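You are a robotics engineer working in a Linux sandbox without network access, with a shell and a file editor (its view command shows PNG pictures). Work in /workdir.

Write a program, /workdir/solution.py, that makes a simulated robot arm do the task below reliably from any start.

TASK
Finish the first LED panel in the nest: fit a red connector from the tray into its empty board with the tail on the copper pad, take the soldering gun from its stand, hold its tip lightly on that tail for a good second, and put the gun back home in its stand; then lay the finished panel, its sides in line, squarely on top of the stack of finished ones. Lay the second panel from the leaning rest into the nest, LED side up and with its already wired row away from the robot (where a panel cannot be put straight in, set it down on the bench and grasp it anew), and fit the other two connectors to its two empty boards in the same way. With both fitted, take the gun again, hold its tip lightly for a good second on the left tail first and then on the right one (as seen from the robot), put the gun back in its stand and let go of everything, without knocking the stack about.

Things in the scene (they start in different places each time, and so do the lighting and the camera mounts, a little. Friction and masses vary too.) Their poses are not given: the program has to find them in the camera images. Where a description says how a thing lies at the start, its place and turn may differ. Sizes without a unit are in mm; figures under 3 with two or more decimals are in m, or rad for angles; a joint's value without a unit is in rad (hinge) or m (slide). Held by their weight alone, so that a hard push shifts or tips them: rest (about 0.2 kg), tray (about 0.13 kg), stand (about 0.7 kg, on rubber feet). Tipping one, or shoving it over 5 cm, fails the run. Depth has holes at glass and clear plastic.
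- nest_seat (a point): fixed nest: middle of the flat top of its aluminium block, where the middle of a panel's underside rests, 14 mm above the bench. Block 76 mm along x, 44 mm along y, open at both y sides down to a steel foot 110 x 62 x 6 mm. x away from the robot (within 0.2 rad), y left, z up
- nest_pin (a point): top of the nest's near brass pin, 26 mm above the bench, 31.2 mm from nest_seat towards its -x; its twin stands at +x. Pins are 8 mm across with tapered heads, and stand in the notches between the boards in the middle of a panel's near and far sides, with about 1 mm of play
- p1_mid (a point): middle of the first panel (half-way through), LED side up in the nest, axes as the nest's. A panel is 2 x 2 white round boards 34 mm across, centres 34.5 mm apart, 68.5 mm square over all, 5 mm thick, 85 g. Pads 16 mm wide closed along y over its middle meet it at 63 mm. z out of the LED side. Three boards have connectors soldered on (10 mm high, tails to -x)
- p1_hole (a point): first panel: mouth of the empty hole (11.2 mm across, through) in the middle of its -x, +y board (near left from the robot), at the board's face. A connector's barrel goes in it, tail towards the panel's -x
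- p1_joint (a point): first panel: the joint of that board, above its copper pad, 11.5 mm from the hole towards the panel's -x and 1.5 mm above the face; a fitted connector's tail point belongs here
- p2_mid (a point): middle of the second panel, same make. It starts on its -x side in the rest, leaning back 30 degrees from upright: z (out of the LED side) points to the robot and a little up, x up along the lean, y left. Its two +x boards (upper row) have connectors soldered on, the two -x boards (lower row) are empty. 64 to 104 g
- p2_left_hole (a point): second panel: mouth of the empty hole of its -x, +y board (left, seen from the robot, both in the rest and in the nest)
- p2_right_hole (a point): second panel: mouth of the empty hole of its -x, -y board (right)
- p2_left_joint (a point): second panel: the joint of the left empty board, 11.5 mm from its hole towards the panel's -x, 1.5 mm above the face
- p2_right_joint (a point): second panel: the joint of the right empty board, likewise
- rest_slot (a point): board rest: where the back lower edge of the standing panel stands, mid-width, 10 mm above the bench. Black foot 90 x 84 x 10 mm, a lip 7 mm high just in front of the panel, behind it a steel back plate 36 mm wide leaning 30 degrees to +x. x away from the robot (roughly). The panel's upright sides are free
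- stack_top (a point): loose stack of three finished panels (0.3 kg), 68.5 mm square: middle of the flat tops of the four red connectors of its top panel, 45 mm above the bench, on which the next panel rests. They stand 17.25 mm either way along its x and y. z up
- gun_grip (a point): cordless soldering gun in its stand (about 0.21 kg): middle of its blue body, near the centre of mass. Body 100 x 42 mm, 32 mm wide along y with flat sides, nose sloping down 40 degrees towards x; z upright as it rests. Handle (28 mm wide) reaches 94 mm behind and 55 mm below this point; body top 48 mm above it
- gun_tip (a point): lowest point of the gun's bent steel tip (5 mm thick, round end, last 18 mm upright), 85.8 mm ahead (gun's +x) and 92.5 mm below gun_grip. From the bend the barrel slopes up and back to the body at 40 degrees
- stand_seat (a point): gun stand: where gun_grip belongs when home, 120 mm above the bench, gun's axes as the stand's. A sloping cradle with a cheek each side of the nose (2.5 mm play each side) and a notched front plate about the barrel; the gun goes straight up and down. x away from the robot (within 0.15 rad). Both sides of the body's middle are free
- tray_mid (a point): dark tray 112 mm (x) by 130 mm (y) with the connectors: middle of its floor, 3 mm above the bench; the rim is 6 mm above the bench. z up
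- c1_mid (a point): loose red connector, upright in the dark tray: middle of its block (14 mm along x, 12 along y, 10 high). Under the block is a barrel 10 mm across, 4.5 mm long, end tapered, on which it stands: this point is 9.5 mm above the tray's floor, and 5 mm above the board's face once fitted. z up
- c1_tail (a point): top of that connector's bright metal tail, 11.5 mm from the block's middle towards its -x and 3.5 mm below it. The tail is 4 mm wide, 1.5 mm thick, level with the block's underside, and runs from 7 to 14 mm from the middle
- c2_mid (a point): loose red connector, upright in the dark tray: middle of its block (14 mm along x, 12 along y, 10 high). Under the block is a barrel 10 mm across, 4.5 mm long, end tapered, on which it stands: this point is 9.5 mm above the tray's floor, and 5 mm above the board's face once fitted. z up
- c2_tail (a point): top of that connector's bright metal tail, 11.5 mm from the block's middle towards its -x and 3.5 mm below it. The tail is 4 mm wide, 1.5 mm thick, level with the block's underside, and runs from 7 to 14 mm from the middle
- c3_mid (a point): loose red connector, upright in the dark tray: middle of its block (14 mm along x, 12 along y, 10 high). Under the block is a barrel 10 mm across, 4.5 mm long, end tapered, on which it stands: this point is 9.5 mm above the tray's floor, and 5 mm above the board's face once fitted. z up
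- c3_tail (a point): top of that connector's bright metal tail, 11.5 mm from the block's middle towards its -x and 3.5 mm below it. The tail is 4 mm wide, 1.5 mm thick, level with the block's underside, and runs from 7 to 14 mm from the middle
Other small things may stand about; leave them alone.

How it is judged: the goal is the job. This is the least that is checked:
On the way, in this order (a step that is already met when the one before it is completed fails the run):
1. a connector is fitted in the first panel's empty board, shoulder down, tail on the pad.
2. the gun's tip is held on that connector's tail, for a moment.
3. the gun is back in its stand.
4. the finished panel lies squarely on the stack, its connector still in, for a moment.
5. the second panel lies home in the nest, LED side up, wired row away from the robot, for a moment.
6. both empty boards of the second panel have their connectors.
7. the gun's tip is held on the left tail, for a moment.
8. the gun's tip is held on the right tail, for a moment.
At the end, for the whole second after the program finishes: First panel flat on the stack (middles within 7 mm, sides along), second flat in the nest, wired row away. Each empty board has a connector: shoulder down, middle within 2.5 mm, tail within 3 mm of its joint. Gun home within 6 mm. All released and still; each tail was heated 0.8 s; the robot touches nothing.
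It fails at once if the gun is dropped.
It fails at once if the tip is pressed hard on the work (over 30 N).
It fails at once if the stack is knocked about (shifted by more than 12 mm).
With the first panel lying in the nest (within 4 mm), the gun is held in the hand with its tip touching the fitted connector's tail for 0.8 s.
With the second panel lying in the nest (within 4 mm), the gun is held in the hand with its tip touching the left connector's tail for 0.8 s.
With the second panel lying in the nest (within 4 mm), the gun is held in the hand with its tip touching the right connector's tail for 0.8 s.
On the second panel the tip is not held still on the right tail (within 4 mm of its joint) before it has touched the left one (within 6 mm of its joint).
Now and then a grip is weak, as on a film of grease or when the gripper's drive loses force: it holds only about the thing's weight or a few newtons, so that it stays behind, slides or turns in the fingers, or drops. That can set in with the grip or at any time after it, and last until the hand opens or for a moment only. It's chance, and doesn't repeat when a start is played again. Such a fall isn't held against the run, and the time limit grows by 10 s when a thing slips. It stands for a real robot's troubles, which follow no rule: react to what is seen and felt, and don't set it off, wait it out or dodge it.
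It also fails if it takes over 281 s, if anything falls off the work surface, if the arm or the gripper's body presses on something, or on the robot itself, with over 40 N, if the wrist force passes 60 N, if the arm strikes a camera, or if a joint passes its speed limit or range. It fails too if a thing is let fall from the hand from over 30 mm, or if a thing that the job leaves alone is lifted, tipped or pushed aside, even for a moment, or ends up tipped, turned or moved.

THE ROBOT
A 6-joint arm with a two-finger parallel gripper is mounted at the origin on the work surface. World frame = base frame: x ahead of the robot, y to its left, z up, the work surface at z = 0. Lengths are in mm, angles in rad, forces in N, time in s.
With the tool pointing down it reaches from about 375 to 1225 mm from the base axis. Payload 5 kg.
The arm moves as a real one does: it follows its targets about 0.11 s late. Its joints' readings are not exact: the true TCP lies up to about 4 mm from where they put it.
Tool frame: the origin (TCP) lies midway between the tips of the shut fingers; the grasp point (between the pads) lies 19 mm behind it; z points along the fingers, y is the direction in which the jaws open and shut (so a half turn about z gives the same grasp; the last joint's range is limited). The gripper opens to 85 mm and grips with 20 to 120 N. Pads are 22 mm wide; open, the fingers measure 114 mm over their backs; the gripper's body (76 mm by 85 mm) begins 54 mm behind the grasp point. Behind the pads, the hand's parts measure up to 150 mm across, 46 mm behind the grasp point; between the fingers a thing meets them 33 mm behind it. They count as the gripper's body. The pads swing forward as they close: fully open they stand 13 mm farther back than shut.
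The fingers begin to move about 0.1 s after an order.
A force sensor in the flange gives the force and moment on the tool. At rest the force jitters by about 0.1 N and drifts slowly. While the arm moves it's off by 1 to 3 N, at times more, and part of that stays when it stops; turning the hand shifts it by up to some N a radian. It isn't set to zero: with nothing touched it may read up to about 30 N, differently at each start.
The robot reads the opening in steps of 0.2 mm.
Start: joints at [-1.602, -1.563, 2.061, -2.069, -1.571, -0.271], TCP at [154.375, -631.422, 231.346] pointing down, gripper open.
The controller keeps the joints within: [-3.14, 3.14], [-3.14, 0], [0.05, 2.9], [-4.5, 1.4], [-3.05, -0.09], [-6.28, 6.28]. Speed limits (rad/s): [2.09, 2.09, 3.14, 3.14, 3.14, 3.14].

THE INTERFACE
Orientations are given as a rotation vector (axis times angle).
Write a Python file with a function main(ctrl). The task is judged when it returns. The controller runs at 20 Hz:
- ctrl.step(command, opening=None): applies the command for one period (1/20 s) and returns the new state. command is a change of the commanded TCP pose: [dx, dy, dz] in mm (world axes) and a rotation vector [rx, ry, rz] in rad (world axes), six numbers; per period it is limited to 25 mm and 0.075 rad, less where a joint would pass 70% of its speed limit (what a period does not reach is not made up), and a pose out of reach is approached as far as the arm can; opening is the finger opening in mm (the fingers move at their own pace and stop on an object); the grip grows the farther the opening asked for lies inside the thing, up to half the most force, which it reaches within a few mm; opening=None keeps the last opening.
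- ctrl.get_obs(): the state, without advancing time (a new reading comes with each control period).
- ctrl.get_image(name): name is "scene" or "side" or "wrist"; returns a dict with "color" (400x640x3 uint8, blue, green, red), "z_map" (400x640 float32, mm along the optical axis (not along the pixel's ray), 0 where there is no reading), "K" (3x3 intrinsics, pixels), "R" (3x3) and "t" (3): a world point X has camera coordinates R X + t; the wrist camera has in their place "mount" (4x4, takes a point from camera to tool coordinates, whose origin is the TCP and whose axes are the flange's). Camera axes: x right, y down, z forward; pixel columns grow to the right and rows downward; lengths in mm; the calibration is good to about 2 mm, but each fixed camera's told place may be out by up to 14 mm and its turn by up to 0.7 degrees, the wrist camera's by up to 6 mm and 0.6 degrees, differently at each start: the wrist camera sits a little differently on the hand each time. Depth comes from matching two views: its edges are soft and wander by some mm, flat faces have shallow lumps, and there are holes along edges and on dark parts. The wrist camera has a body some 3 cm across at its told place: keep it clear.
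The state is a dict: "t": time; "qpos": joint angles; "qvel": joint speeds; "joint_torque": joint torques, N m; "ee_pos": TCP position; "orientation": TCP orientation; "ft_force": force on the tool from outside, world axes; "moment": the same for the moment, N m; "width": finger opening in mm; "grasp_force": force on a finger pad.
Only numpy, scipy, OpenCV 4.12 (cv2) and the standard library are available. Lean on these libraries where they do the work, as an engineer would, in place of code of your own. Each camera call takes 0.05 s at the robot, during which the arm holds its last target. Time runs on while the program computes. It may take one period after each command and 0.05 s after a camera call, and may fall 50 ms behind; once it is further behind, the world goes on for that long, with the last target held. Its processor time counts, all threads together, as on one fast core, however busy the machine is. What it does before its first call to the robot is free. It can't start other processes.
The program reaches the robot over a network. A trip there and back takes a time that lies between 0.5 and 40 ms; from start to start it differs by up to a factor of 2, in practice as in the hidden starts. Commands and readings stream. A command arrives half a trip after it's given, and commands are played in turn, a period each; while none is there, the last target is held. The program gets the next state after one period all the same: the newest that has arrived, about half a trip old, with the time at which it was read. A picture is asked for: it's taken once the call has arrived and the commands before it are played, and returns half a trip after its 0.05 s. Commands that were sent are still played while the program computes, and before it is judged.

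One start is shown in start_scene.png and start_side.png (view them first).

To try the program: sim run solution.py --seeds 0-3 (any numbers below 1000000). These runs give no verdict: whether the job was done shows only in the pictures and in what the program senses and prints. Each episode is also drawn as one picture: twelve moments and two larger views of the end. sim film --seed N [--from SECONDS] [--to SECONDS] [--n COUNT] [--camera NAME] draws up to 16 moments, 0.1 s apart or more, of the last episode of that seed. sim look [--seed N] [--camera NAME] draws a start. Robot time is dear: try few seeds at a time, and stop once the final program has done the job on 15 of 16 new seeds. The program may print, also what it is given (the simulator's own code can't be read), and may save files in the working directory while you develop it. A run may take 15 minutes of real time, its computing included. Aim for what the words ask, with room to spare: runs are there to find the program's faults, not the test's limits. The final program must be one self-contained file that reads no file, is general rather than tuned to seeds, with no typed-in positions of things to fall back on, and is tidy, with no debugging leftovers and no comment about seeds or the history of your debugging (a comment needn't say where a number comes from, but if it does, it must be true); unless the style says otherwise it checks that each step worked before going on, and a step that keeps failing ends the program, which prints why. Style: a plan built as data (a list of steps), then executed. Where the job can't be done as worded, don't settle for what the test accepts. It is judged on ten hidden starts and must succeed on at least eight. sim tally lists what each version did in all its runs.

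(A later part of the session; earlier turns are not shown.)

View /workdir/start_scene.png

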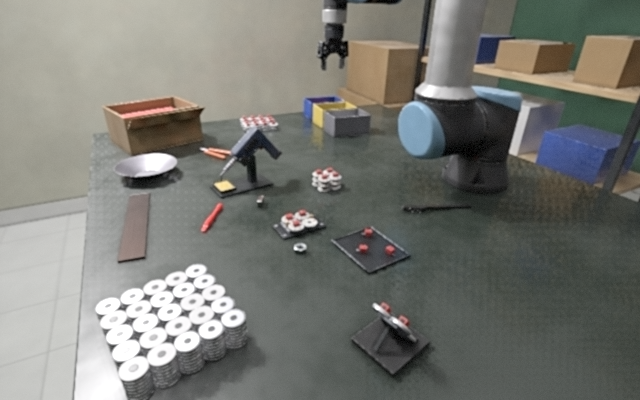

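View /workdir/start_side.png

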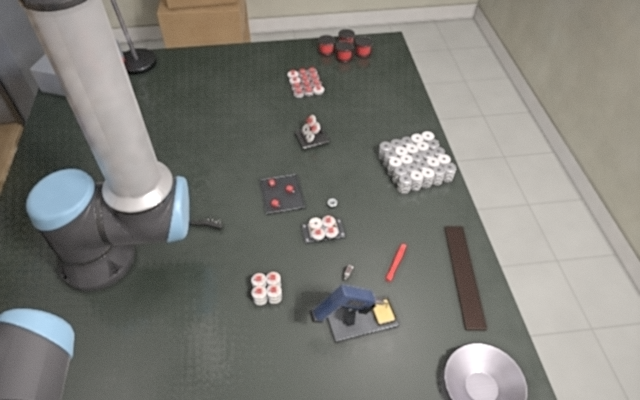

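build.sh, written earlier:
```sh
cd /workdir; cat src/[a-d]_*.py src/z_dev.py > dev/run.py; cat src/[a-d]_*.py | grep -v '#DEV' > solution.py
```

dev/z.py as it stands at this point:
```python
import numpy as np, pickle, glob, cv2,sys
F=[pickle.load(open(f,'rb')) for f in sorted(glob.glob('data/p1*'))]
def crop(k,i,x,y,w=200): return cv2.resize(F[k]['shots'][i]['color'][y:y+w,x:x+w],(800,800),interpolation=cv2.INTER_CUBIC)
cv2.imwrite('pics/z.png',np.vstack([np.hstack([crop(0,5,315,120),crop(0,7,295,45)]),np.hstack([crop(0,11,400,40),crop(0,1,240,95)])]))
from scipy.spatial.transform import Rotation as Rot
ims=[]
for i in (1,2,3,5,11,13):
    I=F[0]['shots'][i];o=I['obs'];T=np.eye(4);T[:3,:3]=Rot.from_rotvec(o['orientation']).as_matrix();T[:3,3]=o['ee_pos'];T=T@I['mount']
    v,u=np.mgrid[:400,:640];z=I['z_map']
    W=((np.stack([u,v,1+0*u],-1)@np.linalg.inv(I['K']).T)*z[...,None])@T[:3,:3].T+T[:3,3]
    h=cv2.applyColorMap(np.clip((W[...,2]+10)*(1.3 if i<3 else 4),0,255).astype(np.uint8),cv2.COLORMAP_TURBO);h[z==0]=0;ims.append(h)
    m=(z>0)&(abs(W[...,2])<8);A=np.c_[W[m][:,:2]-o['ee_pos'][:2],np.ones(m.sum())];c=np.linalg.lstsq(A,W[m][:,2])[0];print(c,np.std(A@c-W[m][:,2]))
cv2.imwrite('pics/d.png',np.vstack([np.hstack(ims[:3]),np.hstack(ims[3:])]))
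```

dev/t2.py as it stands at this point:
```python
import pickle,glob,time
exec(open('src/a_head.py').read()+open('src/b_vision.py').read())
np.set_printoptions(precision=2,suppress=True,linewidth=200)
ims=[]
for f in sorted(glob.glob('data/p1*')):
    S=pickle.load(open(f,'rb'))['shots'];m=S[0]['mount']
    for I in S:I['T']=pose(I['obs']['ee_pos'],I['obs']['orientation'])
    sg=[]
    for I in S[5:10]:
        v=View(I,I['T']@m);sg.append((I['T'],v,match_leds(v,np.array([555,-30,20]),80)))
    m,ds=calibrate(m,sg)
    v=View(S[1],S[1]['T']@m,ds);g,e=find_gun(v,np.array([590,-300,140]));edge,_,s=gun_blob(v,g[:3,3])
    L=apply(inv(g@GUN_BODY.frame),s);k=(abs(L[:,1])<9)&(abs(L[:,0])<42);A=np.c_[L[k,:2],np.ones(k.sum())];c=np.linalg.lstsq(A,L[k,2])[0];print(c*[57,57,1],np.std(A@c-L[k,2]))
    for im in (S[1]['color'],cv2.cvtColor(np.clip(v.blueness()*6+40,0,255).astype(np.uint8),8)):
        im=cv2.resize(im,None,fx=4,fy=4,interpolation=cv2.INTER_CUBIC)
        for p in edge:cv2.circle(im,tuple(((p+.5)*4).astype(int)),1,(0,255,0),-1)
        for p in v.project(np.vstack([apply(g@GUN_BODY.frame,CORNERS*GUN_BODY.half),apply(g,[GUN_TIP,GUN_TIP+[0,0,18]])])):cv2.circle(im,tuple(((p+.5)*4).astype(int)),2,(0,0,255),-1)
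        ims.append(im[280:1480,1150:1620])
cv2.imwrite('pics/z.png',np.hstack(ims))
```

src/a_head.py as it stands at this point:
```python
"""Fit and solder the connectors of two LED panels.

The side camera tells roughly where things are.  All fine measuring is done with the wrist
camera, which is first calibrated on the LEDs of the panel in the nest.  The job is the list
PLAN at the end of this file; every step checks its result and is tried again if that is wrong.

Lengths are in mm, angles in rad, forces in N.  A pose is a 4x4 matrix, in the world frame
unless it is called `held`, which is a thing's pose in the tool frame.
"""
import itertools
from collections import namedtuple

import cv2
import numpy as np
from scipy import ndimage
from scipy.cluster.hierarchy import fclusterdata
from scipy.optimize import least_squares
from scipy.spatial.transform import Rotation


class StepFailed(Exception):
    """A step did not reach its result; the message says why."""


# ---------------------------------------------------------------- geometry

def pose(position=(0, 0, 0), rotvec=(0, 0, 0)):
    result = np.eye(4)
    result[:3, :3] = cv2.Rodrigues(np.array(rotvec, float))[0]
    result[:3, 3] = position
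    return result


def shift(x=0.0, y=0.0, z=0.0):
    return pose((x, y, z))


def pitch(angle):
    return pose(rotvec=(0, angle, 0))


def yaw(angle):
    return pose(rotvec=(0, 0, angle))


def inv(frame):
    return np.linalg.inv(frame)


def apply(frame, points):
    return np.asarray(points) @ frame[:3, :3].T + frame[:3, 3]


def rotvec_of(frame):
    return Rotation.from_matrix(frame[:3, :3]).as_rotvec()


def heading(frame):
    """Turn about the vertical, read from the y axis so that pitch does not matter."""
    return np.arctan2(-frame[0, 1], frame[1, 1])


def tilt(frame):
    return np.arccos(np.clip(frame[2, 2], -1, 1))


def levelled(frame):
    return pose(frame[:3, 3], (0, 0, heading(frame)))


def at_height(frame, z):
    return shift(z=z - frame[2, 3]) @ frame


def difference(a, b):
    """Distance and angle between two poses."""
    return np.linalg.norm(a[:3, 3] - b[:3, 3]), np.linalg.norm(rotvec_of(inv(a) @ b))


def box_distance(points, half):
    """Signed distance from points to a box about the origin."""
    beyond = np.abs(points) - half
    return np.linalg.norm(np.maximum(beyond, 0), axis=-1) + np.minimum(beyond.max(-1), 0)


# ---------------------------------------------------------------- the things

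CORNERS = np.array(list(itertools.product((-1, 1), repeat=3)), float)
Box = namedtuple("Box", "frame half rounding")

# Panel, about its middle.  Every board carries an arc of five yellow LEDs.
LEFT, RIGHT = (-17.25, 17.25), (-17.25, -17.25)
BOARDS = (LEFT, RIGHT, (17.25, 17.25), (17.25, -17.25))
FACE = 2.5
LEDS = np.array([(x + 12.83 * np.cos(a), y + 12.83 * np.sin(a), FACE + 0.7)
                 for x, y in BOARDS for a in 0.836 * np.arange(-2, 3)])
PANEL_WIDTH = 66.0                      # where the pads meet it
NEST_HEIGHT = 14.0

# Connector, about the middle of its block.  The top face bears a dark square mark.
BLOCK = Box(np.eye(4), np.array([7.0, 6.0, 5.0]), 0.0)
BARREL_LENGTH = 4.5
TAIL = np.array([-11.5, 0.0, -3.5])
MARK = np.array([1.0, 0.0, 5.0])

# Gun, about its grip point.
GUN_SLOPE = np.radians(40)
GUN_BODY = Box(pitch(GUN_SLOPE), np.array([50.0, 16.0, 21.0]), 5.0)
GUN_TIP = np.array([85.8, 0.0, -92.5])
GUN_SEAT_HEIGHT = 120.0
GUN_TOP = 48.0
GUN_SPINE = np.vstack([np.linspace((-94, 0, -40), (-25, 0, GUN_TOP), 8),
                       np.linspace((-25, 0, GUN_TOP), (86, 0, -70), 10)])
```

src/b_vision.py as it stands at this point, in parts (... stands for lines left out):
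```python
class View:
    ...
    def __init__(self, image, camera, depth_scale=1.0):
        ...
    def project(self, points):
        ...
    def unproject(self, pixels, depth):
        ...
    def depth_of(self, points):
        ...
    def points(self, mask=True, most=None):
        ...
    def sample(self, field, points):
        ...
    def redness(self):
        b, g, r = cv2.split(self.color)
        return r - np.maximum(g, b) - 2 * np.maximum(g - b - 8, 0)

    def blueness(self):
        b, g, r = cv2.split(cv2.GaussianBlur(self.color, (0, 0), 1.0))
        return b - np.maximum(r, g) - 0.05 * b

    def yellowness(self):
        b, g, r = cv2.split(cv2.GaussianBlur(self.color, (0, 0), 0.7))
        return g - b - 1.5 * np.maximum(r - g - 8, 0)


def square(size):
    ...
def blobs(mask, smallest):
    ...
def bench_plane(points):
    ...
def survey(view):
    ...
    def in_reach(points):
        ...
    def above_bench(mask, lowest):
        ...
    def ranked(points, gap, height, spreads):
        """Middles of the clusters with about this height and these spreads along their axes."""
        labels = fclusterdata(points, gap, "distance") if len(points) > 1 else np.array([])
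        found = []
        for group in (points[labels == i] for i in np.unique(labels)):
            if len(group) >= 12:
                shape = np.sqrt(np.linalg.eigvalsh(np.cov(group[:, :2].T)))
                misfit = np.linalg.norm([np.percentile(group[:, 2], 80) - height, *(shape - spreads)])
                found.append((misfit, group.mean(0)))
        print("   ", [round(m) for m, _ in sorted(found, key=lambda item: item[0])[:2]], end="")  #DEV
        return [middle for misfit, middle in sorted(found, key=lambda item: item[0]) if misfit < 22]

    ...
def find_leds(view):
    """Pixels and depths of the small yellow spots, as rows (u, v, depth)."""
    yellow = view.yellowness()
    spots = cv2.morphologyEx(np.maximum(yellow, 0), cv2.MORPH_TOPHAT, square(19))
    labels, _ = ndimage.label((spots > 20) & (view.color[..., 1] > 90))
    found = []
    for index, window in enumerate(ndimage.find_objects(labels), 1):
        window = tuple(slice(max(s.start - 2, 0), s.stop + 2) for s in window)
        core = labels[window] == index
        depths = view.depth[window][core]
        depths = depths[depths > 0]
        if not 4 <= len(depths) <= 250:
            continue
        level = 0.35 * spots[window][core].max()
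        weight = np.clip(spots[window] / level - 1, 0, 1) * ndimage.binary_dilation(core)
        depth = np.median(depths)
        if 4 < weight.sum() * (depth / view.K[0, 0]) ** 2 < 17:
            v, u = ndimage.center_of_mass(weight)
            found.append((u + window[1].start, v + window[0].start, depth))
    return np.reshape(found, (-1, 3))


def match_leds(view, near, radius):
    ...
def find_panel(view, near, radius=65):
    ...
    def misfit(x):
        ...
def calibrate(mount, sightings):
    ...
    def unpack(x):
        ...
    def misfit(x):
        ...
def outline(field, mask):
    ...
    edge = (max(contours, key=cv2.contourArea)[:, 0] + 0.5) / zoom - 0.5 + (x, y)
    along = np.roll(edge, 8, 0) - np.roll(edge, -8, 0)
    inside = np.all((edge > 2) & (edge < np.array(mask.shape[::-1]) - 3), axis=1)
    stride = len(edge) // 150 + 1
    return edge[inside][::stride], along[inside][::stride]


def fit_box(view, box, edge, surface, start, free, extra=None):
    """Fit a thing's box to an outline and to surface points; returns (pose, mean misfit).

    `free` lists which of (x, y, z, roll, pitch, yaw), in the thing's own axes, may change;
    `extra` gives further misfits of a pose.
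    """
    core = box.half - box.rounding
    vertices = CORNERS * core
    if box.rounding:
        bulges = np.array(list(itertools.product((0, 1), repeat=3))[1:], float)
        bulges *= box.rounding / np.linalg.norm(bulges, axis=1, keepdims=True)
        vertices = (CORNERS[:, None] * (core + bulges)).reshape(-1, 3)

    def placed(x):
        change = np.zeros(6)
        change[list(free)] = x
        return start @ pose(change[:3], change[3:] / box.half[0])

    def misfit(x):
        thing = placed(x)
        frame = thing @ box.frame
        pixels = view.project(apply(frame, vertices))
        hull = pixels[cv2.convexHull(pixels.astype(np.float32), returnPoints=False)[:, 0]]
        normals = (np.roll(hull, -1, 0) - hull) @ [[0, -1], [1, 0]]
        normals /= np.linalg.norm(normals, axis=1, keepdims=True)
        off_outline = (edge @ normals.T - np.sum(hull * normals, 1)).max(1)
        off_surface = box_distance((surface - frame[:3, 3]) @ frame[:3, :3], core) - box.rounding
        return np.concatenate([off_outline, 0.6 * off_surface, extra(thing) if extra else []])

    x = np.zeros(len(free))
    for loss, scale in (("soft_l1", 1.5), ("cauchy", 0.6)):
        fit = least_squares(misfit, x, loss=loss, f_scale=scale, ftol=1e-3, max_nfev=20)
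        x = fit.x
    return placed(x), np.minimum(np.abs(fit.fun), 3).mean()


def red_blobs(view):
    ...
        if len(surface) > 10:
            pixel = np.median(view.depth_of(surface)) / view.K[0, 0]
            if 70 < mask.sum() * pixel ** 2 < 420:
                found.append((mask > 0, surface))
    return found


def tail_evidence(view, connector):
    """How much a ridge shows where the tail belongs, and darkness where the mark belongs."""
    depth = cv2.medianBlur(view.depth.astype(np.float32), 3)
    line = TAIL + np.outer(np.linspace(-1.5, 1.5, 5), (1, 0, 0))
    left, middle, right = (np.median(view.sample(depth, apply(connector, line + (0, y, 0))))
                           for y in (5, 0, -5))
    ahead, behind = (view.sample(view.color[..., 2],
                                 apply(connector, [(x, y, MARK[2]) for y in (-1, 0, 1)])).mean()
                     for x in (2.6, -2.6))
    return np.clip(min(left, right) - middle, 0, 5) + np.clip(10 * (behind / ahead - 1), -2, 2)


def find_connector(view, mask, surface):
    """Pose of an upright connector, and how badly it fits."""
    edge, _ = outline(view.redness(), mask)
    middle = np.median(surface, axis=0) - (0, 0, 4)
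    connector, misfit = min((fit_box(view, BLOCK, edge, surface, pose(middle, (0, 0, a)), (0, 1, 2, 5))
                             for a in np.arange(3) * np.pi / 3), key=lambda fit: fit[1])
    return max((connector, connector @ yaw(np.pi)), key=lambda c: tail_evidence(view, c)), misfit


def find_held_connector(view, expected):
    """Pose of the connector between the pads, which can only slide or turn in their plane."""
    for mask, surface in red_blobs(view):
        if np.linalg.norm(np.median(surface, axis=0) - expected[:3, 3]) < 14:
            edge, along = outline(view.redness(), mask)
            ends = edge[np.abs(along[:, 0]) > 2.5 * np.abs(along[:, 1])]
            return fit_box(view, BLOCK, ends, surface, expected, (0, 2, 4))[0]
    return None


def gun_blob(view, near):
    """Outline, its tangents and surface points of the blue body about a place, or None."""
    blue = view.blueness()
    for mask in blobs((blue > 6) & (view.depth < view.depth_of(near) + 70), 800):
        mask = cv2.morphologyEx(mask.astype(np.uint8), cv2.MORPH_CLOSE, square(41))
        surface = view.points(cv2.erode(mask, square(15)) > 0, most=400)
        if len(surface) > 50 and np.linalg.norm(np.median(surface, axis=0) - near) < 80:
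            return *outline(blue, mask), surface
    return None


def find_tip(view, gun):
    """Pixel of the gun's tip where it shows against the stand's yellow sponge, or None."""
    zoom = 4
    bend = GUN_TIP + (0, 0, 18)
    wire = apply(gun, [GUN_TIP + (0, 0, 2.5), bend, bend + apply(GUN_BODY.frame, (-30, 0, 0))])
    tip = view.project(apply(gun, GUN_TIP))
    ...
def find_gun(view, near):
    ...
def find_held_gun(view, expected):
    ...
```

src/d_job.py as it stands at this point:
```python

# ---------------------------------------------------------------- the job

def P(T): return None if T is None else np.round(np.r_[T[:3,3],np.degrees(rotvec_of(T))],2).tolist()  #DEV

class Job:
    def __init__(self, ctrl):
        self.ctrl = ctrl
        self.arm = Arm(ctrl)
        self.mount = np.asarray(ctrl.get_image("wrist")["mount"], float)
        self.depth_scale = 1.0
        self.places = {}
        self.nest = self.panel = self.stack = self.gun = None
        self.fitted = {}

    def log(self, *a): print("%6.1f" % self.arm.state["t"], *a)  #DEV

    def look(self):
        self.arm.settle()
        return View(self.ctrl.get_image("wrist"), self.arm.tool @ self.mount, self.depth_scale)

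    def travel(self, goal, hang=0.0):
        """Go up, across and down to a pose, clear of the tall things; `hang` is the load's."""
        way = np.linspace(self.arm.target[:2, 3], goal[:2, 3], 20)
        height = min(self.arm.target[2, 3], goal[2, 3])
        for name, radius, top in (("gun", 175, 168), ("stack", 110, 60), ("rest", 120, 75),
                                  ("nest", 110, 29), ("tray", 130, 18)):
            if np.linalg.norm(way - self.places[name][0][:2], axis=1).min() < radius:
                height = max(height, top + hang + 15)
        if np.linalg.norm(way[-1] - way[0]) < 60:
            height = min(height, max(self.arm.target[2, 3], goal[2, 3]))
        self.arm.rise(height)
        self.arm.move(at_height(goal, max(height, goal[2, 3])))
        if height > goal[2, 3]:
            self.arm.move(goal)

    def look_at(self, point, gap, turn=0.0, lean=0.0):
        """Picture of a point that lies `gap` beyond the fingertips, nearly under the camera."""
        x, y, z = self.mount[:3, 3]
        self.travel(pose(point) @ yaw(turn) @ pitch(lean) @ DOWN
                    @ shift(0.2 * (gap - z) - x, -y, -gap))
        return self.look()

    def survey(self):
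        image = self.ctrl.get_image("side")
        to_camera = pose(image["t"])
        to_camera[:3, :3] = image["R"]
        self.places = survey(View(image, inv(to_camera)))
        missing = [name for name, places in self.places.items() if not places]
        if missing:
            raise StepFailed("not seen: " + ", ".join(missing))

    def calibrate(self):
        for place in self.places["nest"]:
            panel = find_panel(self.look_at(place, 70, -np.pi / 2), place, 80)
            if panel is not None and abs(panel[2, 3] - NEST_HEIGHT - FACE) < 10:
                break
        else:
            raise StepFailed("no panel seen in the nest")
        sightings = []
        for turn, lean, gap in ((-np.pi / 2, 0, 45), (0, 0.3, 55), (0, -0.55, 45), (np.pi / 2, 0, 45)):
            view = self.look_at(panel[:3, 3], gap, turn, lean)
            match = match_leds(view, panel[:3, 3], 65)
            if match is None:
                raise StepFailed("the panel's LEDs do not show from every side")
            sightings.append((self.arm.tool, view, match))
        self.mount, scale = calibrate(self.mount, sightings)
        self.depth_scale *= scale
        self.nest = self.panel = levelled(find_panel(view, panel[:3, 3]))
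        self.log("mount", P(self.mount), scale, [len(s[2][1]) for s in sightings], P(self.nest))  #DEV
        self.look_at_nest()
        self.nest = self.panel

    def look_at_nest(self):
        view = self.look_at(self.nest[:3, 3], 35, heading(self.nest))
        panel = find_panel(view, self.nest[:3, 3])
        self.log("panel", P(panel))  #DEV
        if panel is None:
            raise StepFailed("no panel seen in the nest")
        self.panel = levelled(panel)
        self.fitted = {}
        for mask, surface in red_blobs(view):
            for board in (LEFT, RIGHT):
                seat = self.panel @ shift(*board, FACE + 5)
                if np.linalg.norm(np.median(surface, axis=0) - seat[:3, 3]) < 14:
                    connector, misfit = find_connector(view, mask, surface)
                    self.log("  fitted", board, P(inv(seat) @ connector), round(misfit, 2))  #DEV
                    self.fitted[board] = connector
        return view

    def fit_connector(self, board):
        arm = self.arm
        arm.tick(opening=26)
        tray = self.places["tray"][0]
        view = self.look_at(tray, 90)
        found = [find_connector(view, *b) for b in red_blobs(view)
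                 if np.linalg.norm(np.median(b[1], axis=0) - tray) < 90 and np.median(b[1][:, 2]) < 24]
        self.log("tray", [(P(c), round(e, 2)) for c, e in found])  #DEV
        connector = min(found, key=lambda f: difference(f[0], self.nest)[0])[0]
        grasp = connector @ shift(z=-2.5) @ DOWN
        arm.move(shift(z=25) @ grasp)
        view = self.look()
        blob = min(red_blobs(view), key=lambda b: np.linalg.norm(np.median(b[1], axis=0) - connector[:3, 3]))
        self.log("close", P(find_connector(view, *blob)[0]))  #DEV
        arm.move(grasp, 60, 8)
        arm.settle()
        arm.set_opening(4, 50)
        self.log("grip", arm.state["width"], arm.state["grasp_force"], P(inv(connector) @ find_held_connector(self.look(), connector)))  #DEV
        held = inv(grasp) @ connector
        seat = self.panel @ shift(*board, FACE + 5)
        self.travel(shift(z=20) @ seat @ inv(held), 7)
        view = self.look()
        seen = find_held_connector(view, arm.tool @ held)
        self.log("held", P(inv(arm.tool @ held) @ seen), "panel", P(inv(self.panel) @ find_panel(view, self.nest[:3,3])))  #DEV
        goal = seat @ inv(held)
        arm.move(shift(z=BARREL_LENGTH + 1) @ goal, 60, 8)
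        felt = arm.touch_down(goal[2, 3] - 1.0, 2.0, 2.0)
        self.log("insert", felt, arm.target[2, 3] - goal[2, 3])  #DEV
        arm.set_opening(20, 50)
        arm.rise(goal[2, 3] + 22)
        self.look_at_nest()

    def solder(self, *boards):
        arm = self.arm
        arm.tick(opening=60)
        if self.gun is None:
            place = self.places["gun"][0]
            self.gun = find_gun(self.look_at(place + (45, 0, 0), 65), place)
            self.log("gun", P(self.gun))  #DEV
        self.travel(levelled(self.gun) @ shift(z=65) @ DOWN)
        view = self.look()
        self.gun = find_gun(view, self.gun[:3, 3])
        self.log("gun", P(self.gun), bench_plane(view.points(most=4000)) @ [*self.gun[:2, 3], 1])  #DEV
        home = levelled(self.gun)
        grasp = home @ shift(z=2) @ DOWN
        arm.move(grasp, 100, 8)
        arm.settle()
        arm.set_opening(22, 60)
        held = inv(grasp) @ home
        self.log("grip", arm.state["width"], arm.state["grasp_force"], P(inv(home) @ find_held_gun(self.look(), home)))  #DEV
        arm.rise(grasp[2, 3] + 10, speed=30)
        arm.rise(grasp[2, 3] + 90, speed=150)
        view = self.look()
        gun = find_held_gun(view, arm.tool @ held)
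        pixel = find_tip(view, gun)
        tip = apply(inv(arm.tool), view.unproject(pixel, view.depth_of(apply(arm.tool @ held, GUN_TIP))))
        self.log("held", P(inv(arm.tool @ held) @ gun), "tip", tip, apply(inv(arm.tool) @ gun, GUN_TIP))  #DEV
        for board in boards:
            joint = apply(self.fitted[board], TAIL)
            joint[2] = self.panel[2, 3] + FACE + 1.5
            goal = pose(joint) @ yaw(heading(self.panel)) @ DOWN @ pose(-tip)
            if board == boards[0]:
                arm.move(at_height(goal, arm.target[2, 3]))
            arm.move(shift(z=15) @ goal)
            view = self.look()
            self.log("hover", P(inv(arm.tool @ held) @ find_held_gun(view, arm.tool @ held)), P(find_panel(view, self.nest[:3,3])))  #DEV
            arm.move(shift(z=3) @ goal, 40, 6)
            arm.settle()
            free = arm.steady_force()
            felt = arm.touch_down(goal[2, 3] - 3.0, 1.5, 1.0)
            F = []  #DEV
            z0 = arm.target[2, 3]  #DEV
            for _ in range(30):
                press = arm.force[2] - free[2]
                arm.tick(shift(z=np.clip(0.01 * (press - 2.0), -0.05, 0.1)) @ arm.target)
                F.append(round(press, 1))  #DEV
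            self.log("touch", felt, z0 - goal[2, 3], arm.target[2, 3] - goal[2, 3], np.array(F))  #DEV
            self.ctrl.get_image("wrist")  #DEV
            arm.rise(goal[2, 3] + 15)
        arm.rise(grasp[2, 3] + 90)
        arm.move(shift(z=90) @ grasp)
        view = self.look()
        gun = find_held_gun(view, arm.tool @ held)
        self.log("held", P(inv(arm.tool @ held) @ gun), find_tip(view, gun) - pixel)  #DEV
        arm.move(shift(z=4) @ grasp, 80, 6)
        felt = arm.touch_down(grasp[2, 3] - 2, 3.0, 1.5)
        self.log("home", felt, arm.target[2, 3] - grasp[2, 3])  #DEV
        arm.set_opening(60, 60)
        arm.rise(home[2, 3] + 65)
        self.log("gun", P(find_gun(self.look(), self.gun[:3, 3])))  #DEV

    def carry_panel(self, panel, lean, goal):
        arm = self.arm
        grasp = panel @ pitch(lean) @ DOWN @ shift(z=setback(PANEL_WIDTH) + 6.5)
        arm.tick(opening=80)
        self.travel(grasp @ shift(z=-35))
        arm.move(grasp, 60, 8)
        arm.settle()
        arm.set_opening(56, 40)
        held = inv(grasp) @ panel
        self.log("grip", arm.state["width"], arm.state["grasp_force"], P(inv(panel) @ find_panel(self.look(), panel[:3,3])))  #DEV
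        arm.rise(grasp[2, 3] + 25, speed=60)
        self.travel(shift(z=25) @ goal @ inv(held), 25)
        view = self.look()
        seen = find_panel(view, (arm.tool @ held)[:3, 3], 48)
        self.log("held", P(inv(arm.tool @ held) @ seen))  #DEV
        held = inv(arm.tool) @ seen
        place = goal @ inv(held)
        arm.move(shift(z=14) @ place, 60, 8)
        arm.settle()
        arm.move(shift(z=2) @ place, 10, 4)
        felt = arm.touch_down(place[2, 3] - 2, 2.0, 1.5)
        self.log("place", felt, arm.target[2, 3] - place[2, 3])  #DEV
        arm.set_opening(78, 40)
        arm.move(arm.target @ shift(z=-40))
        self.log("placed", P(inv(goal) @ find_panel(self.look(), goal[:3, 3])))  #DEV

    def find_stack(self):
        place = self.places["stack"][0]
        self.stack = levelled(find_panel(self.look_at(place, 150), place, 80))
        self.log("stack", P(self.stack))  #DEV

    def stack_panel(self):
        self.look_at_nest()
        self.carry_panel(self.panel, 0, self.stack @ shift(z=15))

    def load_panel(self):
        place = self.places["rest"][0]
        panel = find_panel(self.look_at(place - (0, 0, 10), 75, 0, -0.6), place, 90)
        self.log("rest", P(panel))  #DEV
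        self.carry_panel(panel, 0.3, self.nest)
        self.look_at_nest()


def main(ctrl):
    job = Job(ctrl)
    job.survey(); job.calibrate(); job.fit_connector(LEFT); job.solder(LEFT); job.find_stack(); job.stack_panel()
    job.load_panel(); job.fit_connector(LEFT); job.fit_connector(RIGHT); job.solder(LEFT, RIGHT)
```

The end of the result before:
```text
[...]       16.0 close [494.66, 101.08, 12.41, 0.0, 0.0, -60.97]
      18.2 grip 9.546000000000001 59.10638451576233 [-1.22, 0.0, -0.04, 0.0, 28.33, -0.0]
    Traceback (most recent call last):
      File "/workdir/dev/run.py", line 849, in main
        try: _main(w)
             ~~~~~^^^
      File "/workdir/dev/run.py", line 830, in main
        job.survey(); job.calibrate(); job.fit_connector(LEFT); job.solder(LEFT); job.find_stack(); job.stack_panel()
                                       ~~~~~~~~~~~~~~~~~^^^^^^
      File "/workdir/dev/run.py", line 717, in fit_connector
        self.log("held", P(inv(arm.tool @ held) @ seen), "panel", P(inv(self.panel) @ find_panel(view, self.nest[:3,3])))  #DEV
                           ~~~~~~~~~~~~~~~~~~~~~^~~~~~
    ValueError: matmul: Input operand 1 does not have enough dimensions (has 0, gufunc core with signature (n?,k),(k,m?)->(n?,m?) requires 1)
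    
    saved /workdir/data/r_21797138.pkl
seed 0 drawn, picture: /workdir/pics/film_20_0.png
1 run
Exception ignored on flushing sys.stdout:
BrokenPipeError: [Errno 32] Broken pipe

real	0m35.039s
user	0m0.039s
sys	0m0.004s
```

```bash
cd /workdir; cat > dev/show.py <<'E'
import numpy as np, pickle, glob, cv2,sys,os
# show.py file t0 t1 [crop x y w]
f=sys.argv[1]; f=max(glob.glob('data/r_*'),key=os.path.getmtime) if f=='last' else glob.glob(f'data/r_*{f}*')[0]
D=pickle.load(open(f,'rb'));t0,t1=map(float,sys.argv[2:4]);ims=[]
for s in D['shots']:
    if t0<=s['obs']['t']<=t1:
        im=s['color'].copy()
        if len(sys.argv)>4:
            x,y,w=map(int,sys.argv[4:7]);im=cv2.resize(im[y:y+w,x:x+w],(480,480),interpolation=cv2.INTER_CUBIC)
        cv2.putText(im,'%.1f'%s['obs']['t'],(5,20),0,.7,(0,255,255),2);ims.append(im)
n=4 if len(sys.argv)>4 else 3
while len(ims)%n: ims.append(0*ims[0])
cv2.imwrite('pics/z.png',np.vstack([np.hstack(ims[i:i+n]) for i in range(0,len(ims),n)]))
E
cat > dev/lg.py <<'E'
import numpy as np, pickle, glob,sys,os
np.set_printoptions(precision=2,suppress=True,linewidth=200)
f=sys.argv[1]; f=max(glob.glob('data/r_*'),key=os.path.getmtime) if f=='last' else glob.glob(f'data/r_*{f}*')[0]
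D=pickle.load(open(f,'rb'));t0,t1=map(float,sys.argv[2:4]);k=int(sys.argv[4]) if len(sys.argv)>4 else 1
for o in [o for o in D['log'] if t0<=o['t']<=t1][::k]:print('%.2f'%o['t'],o['ee_pos'],o['ft_force'],o['moment'],round(o['width'],1),round(o['grasp_force'],1))
E
python3 dev/show.py last 12 30; python3 dev/lg.py last 17 22 2
```

View /workdir/pics/z.png

```text
17.04 [493.81 101.05  10.67] [  5.03  12.18 -20.41] [0.38 0.01 0.1 ] 26.0 0.0
17.14 [493.82 101.05  10.67] [  5.32  12.49 -20.51] [0.38 0.01 0.11] 21.5 0.0
17.24 [493.82 101.05  10.67] [  5.35  12.41 -20.55] [0.38 0.01 0.1 ] 16.7 0.0
17.34 [493.82 101.05  10.68] [  5.08  12.28 -19.51] [0.37 0.06 0.1 ] 11.8 6.2
17.44 [494.   101.03  10.81] [  4.36  12.15 -16.6 ] [0.42 0.24 0.1 ] 9.5 59.1
17.54 [494.   101.03  10.82] [  4.49  12.07 -16.53] [0.41 0.21 0.11] 9.5 59.1
17.64 [494.   101.03  10.81] [  4.48  12.05 -16.81] [0.41 0.21 0.1 ] 9.5 59.1
17.74 [494.   101.03  10.82] [  4.3   12.09 -16.8 ] [0.42 0.21 0.1 ] 9.5 59.1
17.84 [494.   101.03  10.82] [  4.39  12.26 -16.87] [0.43 0.22 0.11] 9.5 59.1
17.94 [494.   101.03  10.82] [  4.38  12.05 -16.86] [0.43 0.22 0.11] 9.5 59.1
18.04 [494.   101.03  10.82] [  4.44  12.18 -16.89] [0.43 0.21 0.1 ] 9.5 59.1
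18.14 [494.   101.03  10.82] [  4.46  12.04 -16.65] [0.42 0.21 0.1 ] 9.5 59.1
18.31 [494.   101.03  10.82] [  4.42  11.98 -16.77] [0.42 0.19 0.1 ] 9.5 59.1
18.41 [493.75 101.05  11.69] [  4.97  12.13 -21.4 ] [0.37 0.01 0.1 ] 9.5 58.7
18.51 [493.51 101.05  18.34] [  4.64  12.58 -22.37] [0.38 0.01 0.11] 9.5 58.7
18.61 [493.7  101.05  31.71] [  4.27  13.53 -21.9 ] [0.39 0.05 0.1 ] 9.5 58.7
18.71 [494.07 101.03  44.42] [  5.03  12.71 -19.97] [0.37 0.03 0.11] 9.5 58.7
18.81 [494.16 101.01  49.99] [  5.48  13.34 -20.37] [0.4  0.01 0.1 ] 9.5 58.7
18.91 [494.13 100.55  50.95] [  5.69  12.42 -21.24] [0.4  0.01 0.1 ] 9.5 58.7
19.01 [494.97  98.11  51.01] [  4.13  12.92 -21.61] [0.47 0.06 0.11] 9.5 58.7
19.11 [497.4   91.79  50.98] [  3.77  13.44 -20.93] [0.5  0.06 0.11] 9.5 58.7
19.21 [501.73  80.83  50.98] [  3.53  13.51 -20.04] [0.44 0.05 0.1 ] 9.5 58.7
19.31 [507.49  66.26  51.  ] [  1.79  12.39 -21.24] [0.37 0.08 0.09] 9.5 58.7
19.41 [513.91  49.98  51.01] [  2.62  12.31 -21.97] [0.32 0.05 0.08] 9.5 58.7
19.51 [520.41  33.4   51.01] [  2.37  11.21 -20.49] [0.24 0.05 0.07] 9.5 58.7
19.61 [526.5   17.85  51.02] [  2.21  12.13 -21.82] [0.18 0.04 0.06] 9.5 58.7
19.71 [531.41   5.25  51.03] [  1.17  10.2  -21.07] [0.11 0.02 0.06] 9.5 58.7
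19.81 [534.55  -2.86  51.03] [  0.99   9.81 -21.41] [0.09 0.03 0.04] 9.5 58.7
19.91 [535.98  -6.61  51.01] [  0.94  10.08 -20.6 ] [0.13 0.03 0.04] 9.5 58.7
20.01 [536.39  -7.69  50.84] [  0.54  10.85 -20.65] [0.18 0.06 0.04] 9.5 58.7
20.11 [536.57  -7.89  48.35] [  1.22   9.92 -20.14] [0.18 0.05 0.04] 9.5 58.7
20.21 [536.41  -7.87  43.93] [  0.34  10.32 -21.03] [0.17 0.06 0.04] 9.5 58.7
20.31 [536.31  -7.84  42.08] [  0.73  10.38 -21.02] [0.16 0.05 0.04] 9.5 58.7
20.41 [536.37  -7.85  41.83] [  0.66  10.16 -20.62] [0.16 0.06 0.04] 9.5 58.7
```

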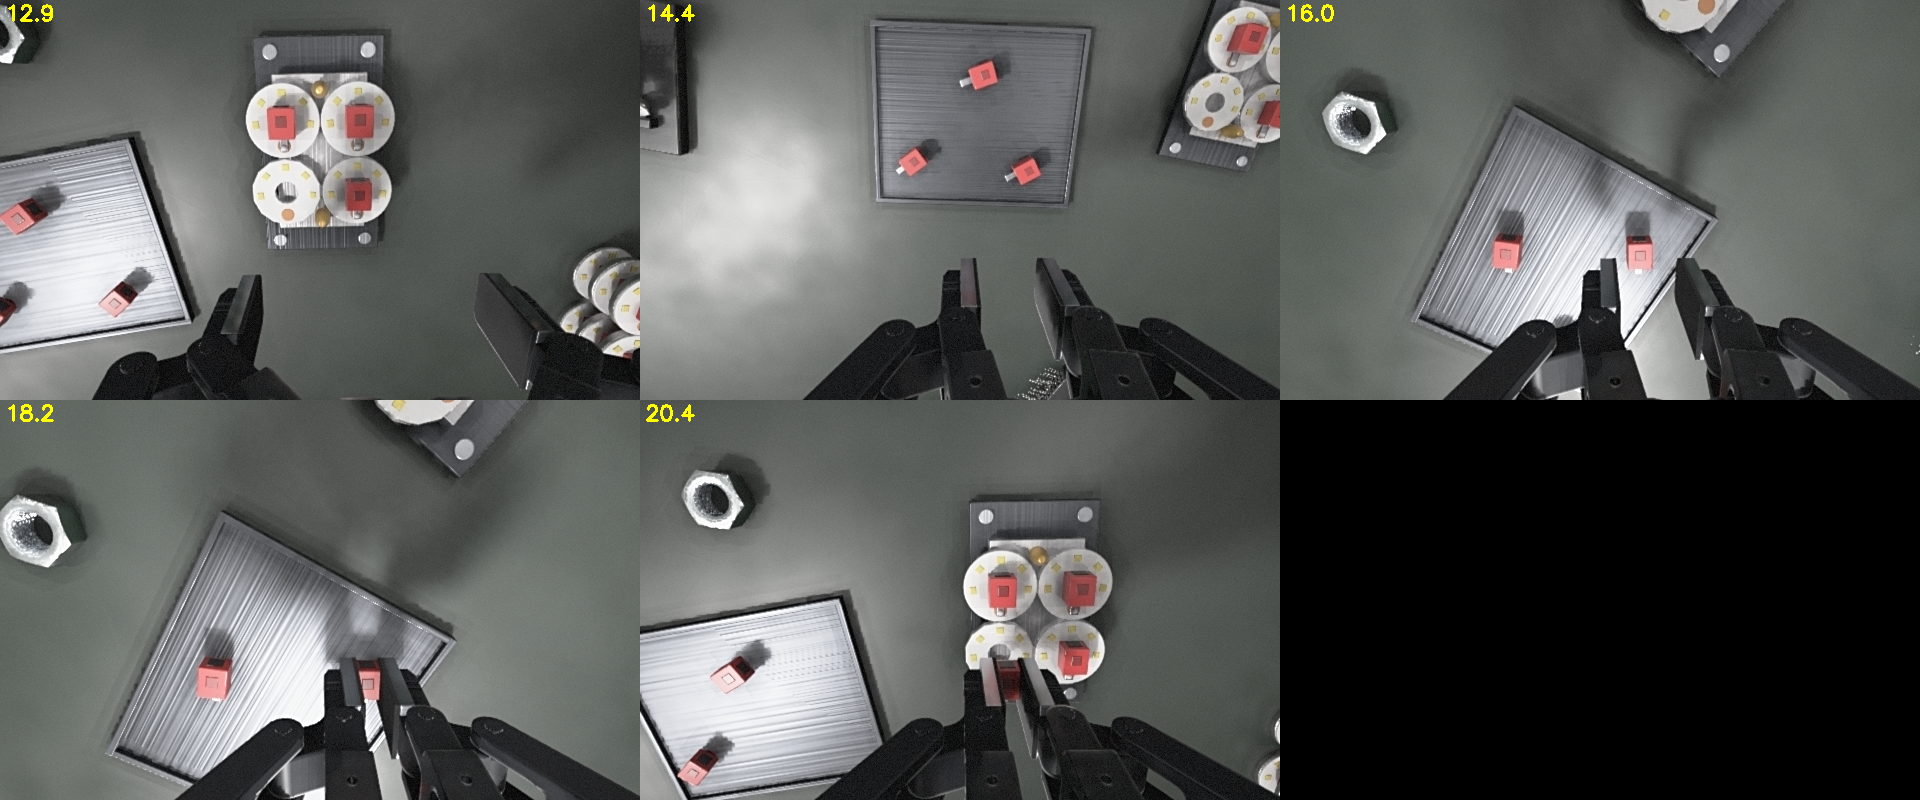

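```bash
cd /workdir; cat > dev/t3.py <<'E'
import pickle,glob,time,os
exec(open('src/a_head.py').read()+open('src/b_vision.py').read())
D=pickle.load(open(max(glob.glob('data/r_*'),key=os.path.getmtime),'rb'));S=D['shots']
a=[];b=[]
for i,x,y in((-2,182,246),(-2,336,246),(-1,336,246),(-1,402,226)):
    I=S[i];v=View(I,np.eye(4))
    a.append(cv2.resize(I['color'][y:y+64,x:x+64],(480,480),interpolation=cv2.INTER_CUBIC))
    b.append(cv2.resize(cv2.cvtColor(np.clip(v.redness()*2,0,255).astype(np.uint8),8)[y:y+64,x:x+64],(480,480),interpolation=cv2.INTER_CUBIC))
    T=pose(I['obs']['ee_pos'],I['obs']['orientation']);v=View(I,T@I['cal'][0]);vv,uu=np.mgrid[y:y+64,x:x+64];W=v.unproject(np.stack([uu,vv],-1),v.depth[vv,uu]);z=W[...,2]-W[38,33,2]
    b[-1]=np.vstack([b[-1],cv2.resize(cv2.applyColorMap(np.clip(z*10+160,0,255).astype(np.uint8),cv2.COLORMAP_TURBO),(480,480),interpolation=0)])
cv2.imwrite('pics/z.png',np.vstack([np.hstack(a),np.hstack(b)]))
E
python3 dev/t3.py
```

View /workdir/pics/z.png

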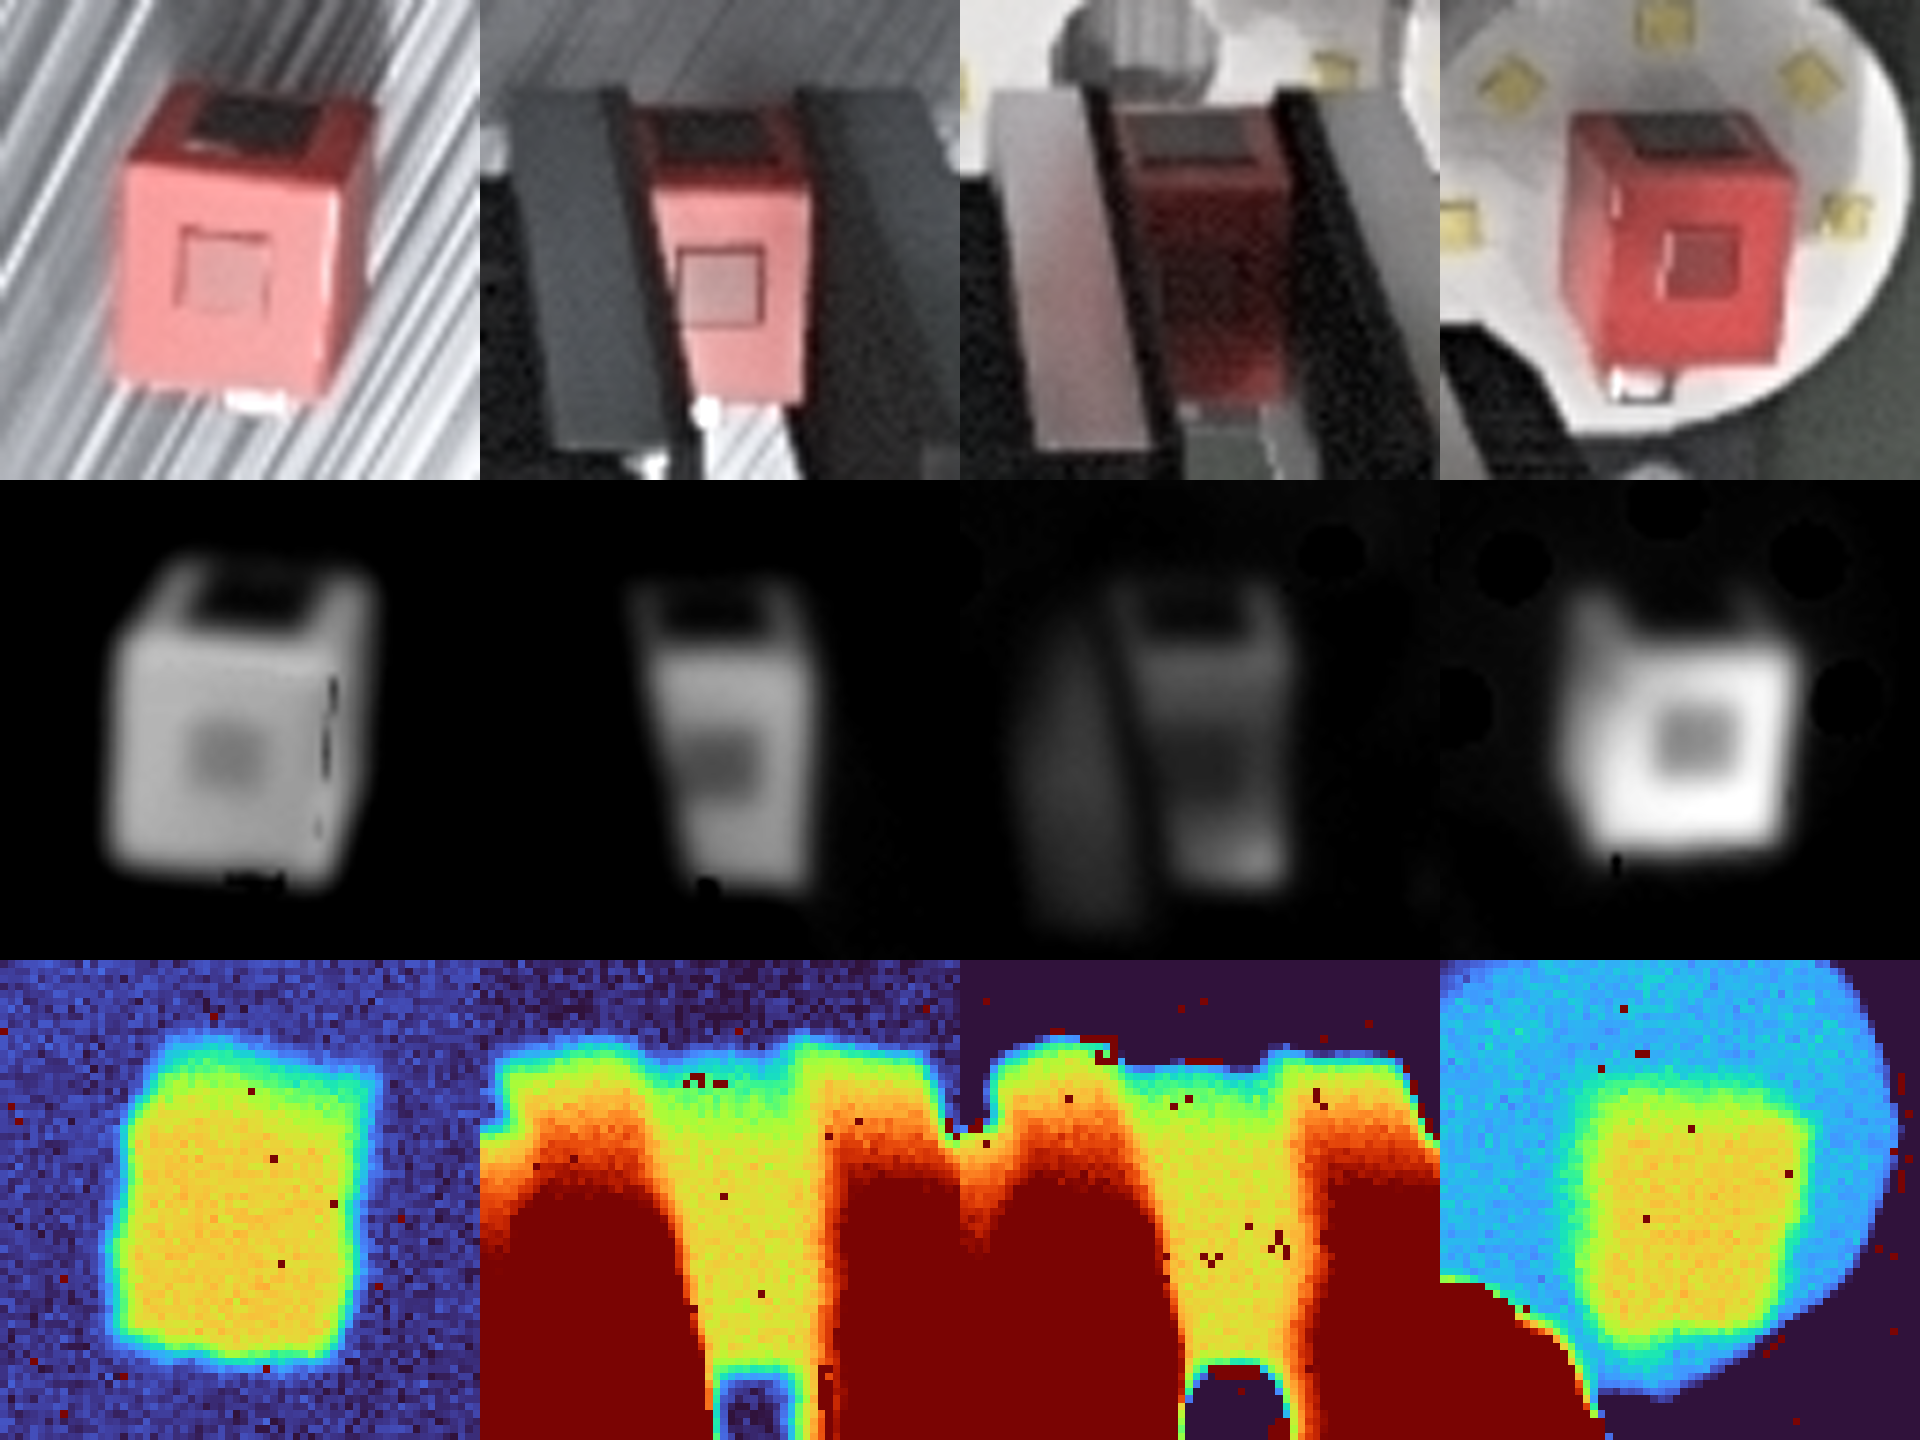

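```bash
cd /workdir; python3 - <<'E'
s=open('src/a_head.py').read()
s=s.replace('Box = namedtuple("Box", "frame half rounding")','''# A coloured box; `notch` is a patch on it, given by its corners, that lacks the colour.
Box = namedtuple("Box", "frame half rounding notch", defaults=(None,))''')
s=s.replace('''The top face bears a dark square mark.
BLOCK = Box(np.eye(4), np.array([7.0, 6.0, 5.0]), 0.0)
''','''It has a dark socket in its +x face.
BLOCK = Box(np.eye(4), np.array([7.0, 6.0, 5.0]), 0.0,
            np.array([(7, 3.7, 2.5), (7, -3.7, 2.5), (7, -3.7, -9), (7, 3.7, -9)]))
''').replace('MARK = np.array([1.0, 0.0, 5.0])\n','')
open('src/a_head.py','w').write(s)
s=open('src/b_vision.py').read()
s=s.replace('''def fit_box(''','''def hull_distance(points, corners):
    """Signed distance from pixels to the convex hull of other pixels."""
    hull = corners[cv2.convexHull(corners.astype(np.float32), returnPoints=False)[:, 0]]
    normals = (np.roll(hull, -1, 0) - hull) @ [[0, -1], [1, 0]]
    normals /= np.linalg.norm(normals, axis=1, keepdims=True)
    return (points @ normals.T - np.sum(hull * normals, 1)).max(1)


def fit_box(''')
a=s.index("        pixels = view.project(apply(frame, vertices))");b=s.index("        off_surface =")
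s=s[:a]+'''        off_outline = hull_distance(edge, view.project(apply(frame, vertices)))
        if box.notch is not None and (view.camera[:3, 3] - frame[:3, 3]) @ frame[:3, 0] > 15:
            off_notch = hull_distance(edge, view.project(apply(frame, box.notch)))
            off_outline = np.maximum(off_outline, -off_notch)
'''+s[b:]
a=s.index("def tail_evidence");b=s.index("def gun_blob")
s=s[:a]+'''def tail_evidence(view, connector):
    """Support for a connector's direction: the tail's ridge in depth, and the dull square
    that lies off-centre on its top, away from the tail."""
    depth = cv2.medianBlur(view.depth.astype(np.float32), 3)
    line = TAIL + np.outer(np.linspace(-1.5, 1.5, 5), (1, 0, 0))
    left, middle, right = (np.median(view.sample(depth, apply(connector, line + (0, y, 0))))
                           for y in (5, 0, -5))
    ahead, behind = view.sample(view.redness, apply(connector, [(2.6, 0, 5), (-2.6, 0, 5)]))
    return (np.clip(min(left, right) - middle, 0, 5)
            + np.clip(8 * (behind - ahead) / max(behind, ahead, 1), -2, 2))


def find_connector(view, mask, surface):
    """Pose of an upright connector, and how badly it fits."""
    def fit(start):
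        return fit_box(view, BLOCK, edge, surface, start, (0, 1, 2, 5))

    edge, _ = outline(view.redness, mask)
    middle = np.median(surface, axis=0) - (0, 0, 4)
    rough, _ = min((fit(pose(middle, (0, 0, a))) for a in (-1.05, 0, 1.05)), key=lambda f: f[1])
    return fit(max((rough, rough @ yaw(np.pi)), key=lambda c: tail_evidence(view, c)))


def find_held_connector(view, expected):
    """Pose of the connector between the pads, from the strip of it that shows, or None."""
    x, y = np.meshgrid(np.linspace(-16, 18, 341), np.linspace(-2.5, 1.5, 9))
    strip = apply(expected, np.stack([x, y, np.full_like(x, BLOCK.half[2])], -1))
    pixels = view.project(strip)
    u, v = pixels.round().astype(int).transpose(2, 0, 1)
    depth = view.depth[v, u]
    near = np.abs(depth - view.depth_of(strip)) < 12
    profile = np.mean([view.sample(view.redness, line) for line in strip], axis=0)
    red = np.flatnonzero((profile > np.maximum(8, ndimage.maximum_filter1d(profile, 41) / 2))
                         & ndimage.binary_dilation(near.any(0), iterations=15))
    if len(red) < 60:
        return None
    inner = np.s_[:, red[0] + 20:red[-1] - 20:4]
    surface = view.unproject(pixels[inner], depth[inner])[near[inner]]
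    ends = np.repeat(pixels[4, red[[0, -1]]], 30, axis=0)
    return fit_box(view, BLOCK, ends, surface, expected, (0, 2, 4))[0]


'''+s[b:]
for n in('redness','blueness','yellowness'):
    s=s.replace('view.%s()'%n,'view.'+n).replace('    def %s(self)'%n,'    @cached_property\n    def %s(self)'%n)
s=s.replace('''        print("   ", [round(m) for m, _ in sorted(found, key=lambda item: item[0])[:2]], end="")  #DEV\n''','')
s=s.replace('blobs(view.redness > 28, 40)','blobs(view.redness > 22, 40)')
open('src/b_vision.py','w').write(s)
s=open('src/a_head.py').read().replace('from collections import namedtuple\n','from collections import namedtuple\nfrom functools import cached_property\n');open('src/a_head.py','w').write(s)
s=open('src/d_job.py').read()
s=s.replace('def look_at(self, point, gap, turn=0.0, lean=0.0):','def look_at(self, point, gap, turn=0.0, lean=0.0, aside=0.0):').replace('- x, -y, -gap))','- x, aside - y, -gap))')
a=s.index('    def calibrate(self)');b=s.index('    def look_at_nest')
s=s[:a]+'''    def calibrate(self):
        place, sightings = self.places["nest"][0], []
        for station in CALIBRATION_VIEWS:
            view = self.look_at(place, *station)
            match = match_leds(view, place, 80)
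            if match is None:
                raise StepFailed("the panel's LEDs do not show from every side")
            place = match[0][:3, 3]
            sightings.append((self.arm.tool, view, match))
        self.mount, scale = calibrate(self.mount, sightings)
        self.depth_scale *= scale
        self.nest = self.panel = levelled(find_panel(self.look(), place))
        self.log("mount", P(self.mount), scale, [len(s[2][1]) for s in sightings], P(self.nest))  #DEV

'''+s[b:]
s=s.replace('class Job:','''# (gap, turn, lean, aside) of the hand, see Job.look_at.
CALIBRATION_VIEWS = ((110, -1.5, 0, -70), (40, -1.5, 0, 60), (55, 0, 0.35, 0), (45, 1.5, 0, 50),
                     (45, 1.5, 0, -50), (45, 0, -0.5, 0), (35, 0, 0, 0))


class Job:''')
open('src/d_job.py','w').write(s)
E
sh build.sh; cat > dev/t4.py <<'E'
import pickle,glob,time,os
exec(open('src/a_head.py').read()+open('src/b_vision.py').read())
np.set_printoptions(precision=2,suppress=True,linewidth=200)
def P(T): return None if T is None else np.r_[T[:3,3],np.degrees(rotvec_of(T))]
S=pickle.load(open(sorted(glob.glob('data/p1*'))[0],'rb'))['shots'];m=S[0]['mount']
T=lambda I:pose(I['obs']['ee_pos'],I['obs']['orientation'])
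sg=[]
for I in S[4:10]:
    v=View(I,T(I)@m);sg.append((T(I),v,match_leds(v,np.array([555,-30,20]),80)))
m,ds=calibrate(m,sg)
R=pickle.load(open('data/r_21797138.pkl','rb'))['shots']
for I in R[-5:]:
    v=View(I,T(I)@m,ds);p=find_panel(v,np.array([550,-28,20]));print(I['obs']['t'],P(p))
    for b in red_blobs(v):
        c,e=find_connector(v,*b);print('   ',P(inv(levelled(p))@c if c[2,3]>20 and p is not None else c),round(e,2))
    if I['obs']['t']>17:
        ex=T(I)@DOWN@shift(z=2.5);print('held',P(inv(ex)@find_held_connector(v,ex)),P(find_held_connector(v,ex)))
E
python3 dev/t4.py
```

```text
12.95 [549.62 -28.21  17.53  -0.21  -0.09 -11.21]
    [17.49 17.6   7.89  0.    0.    0.  ] 0.32
    [ 17.43 -17.09   8.04   0.     0.    -0.09] 0.32
    [551.58 128.84  13.59   0.     0.   -72.85] 0.66
    [-17.05 -17.15   7.69   0.     0.     0.26] 0.35
    [494.37  99.88  13.62   0.     0.   -58.33] 0.54
    [501.15 171.97  13.46   0.     0.   120.44] 0.9
14.4167 [550.18 -27.58  17.96  -0.01  -0.22 -11.12]
    [17.63 17.12  7.5   0.    0.    2.  ] 0.5
    [552.09 129.47  14.52   0.     0.   -68.93] 0.36
    [494.16 100.62  13.98   0.     0.   -61.56] 0.37
    [500.48 172.18  13.93   0.     0.   -53.05] 0.3
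    [-16.96 -17.38   7.79   0.     0.    -0.42] 0.25
16.025 None
    [552.13 129.06  14.03   0.     0.   -69.91] 0.43
    [494.28 100.29  13.5    0.     0.   -60.29] 0.36
18.1917 None
    [552.04 129.33  13.51   0.     0.   -69.28] 0.46
    [490.11 100.26  13.87   0.     0.   129.72] 1.36
Traceback (most recent call last):
  File "/workdir/dev/t4.py", line 17, in <module>
    ex=T(I)@DOWN@shift(z=2.5);print('held',P(inv(ex)@find_held_connector(v,ex)),P(find_held_connector(v,ex)))
            ^^^^
NameError: name 'DOWN' is not defined
```

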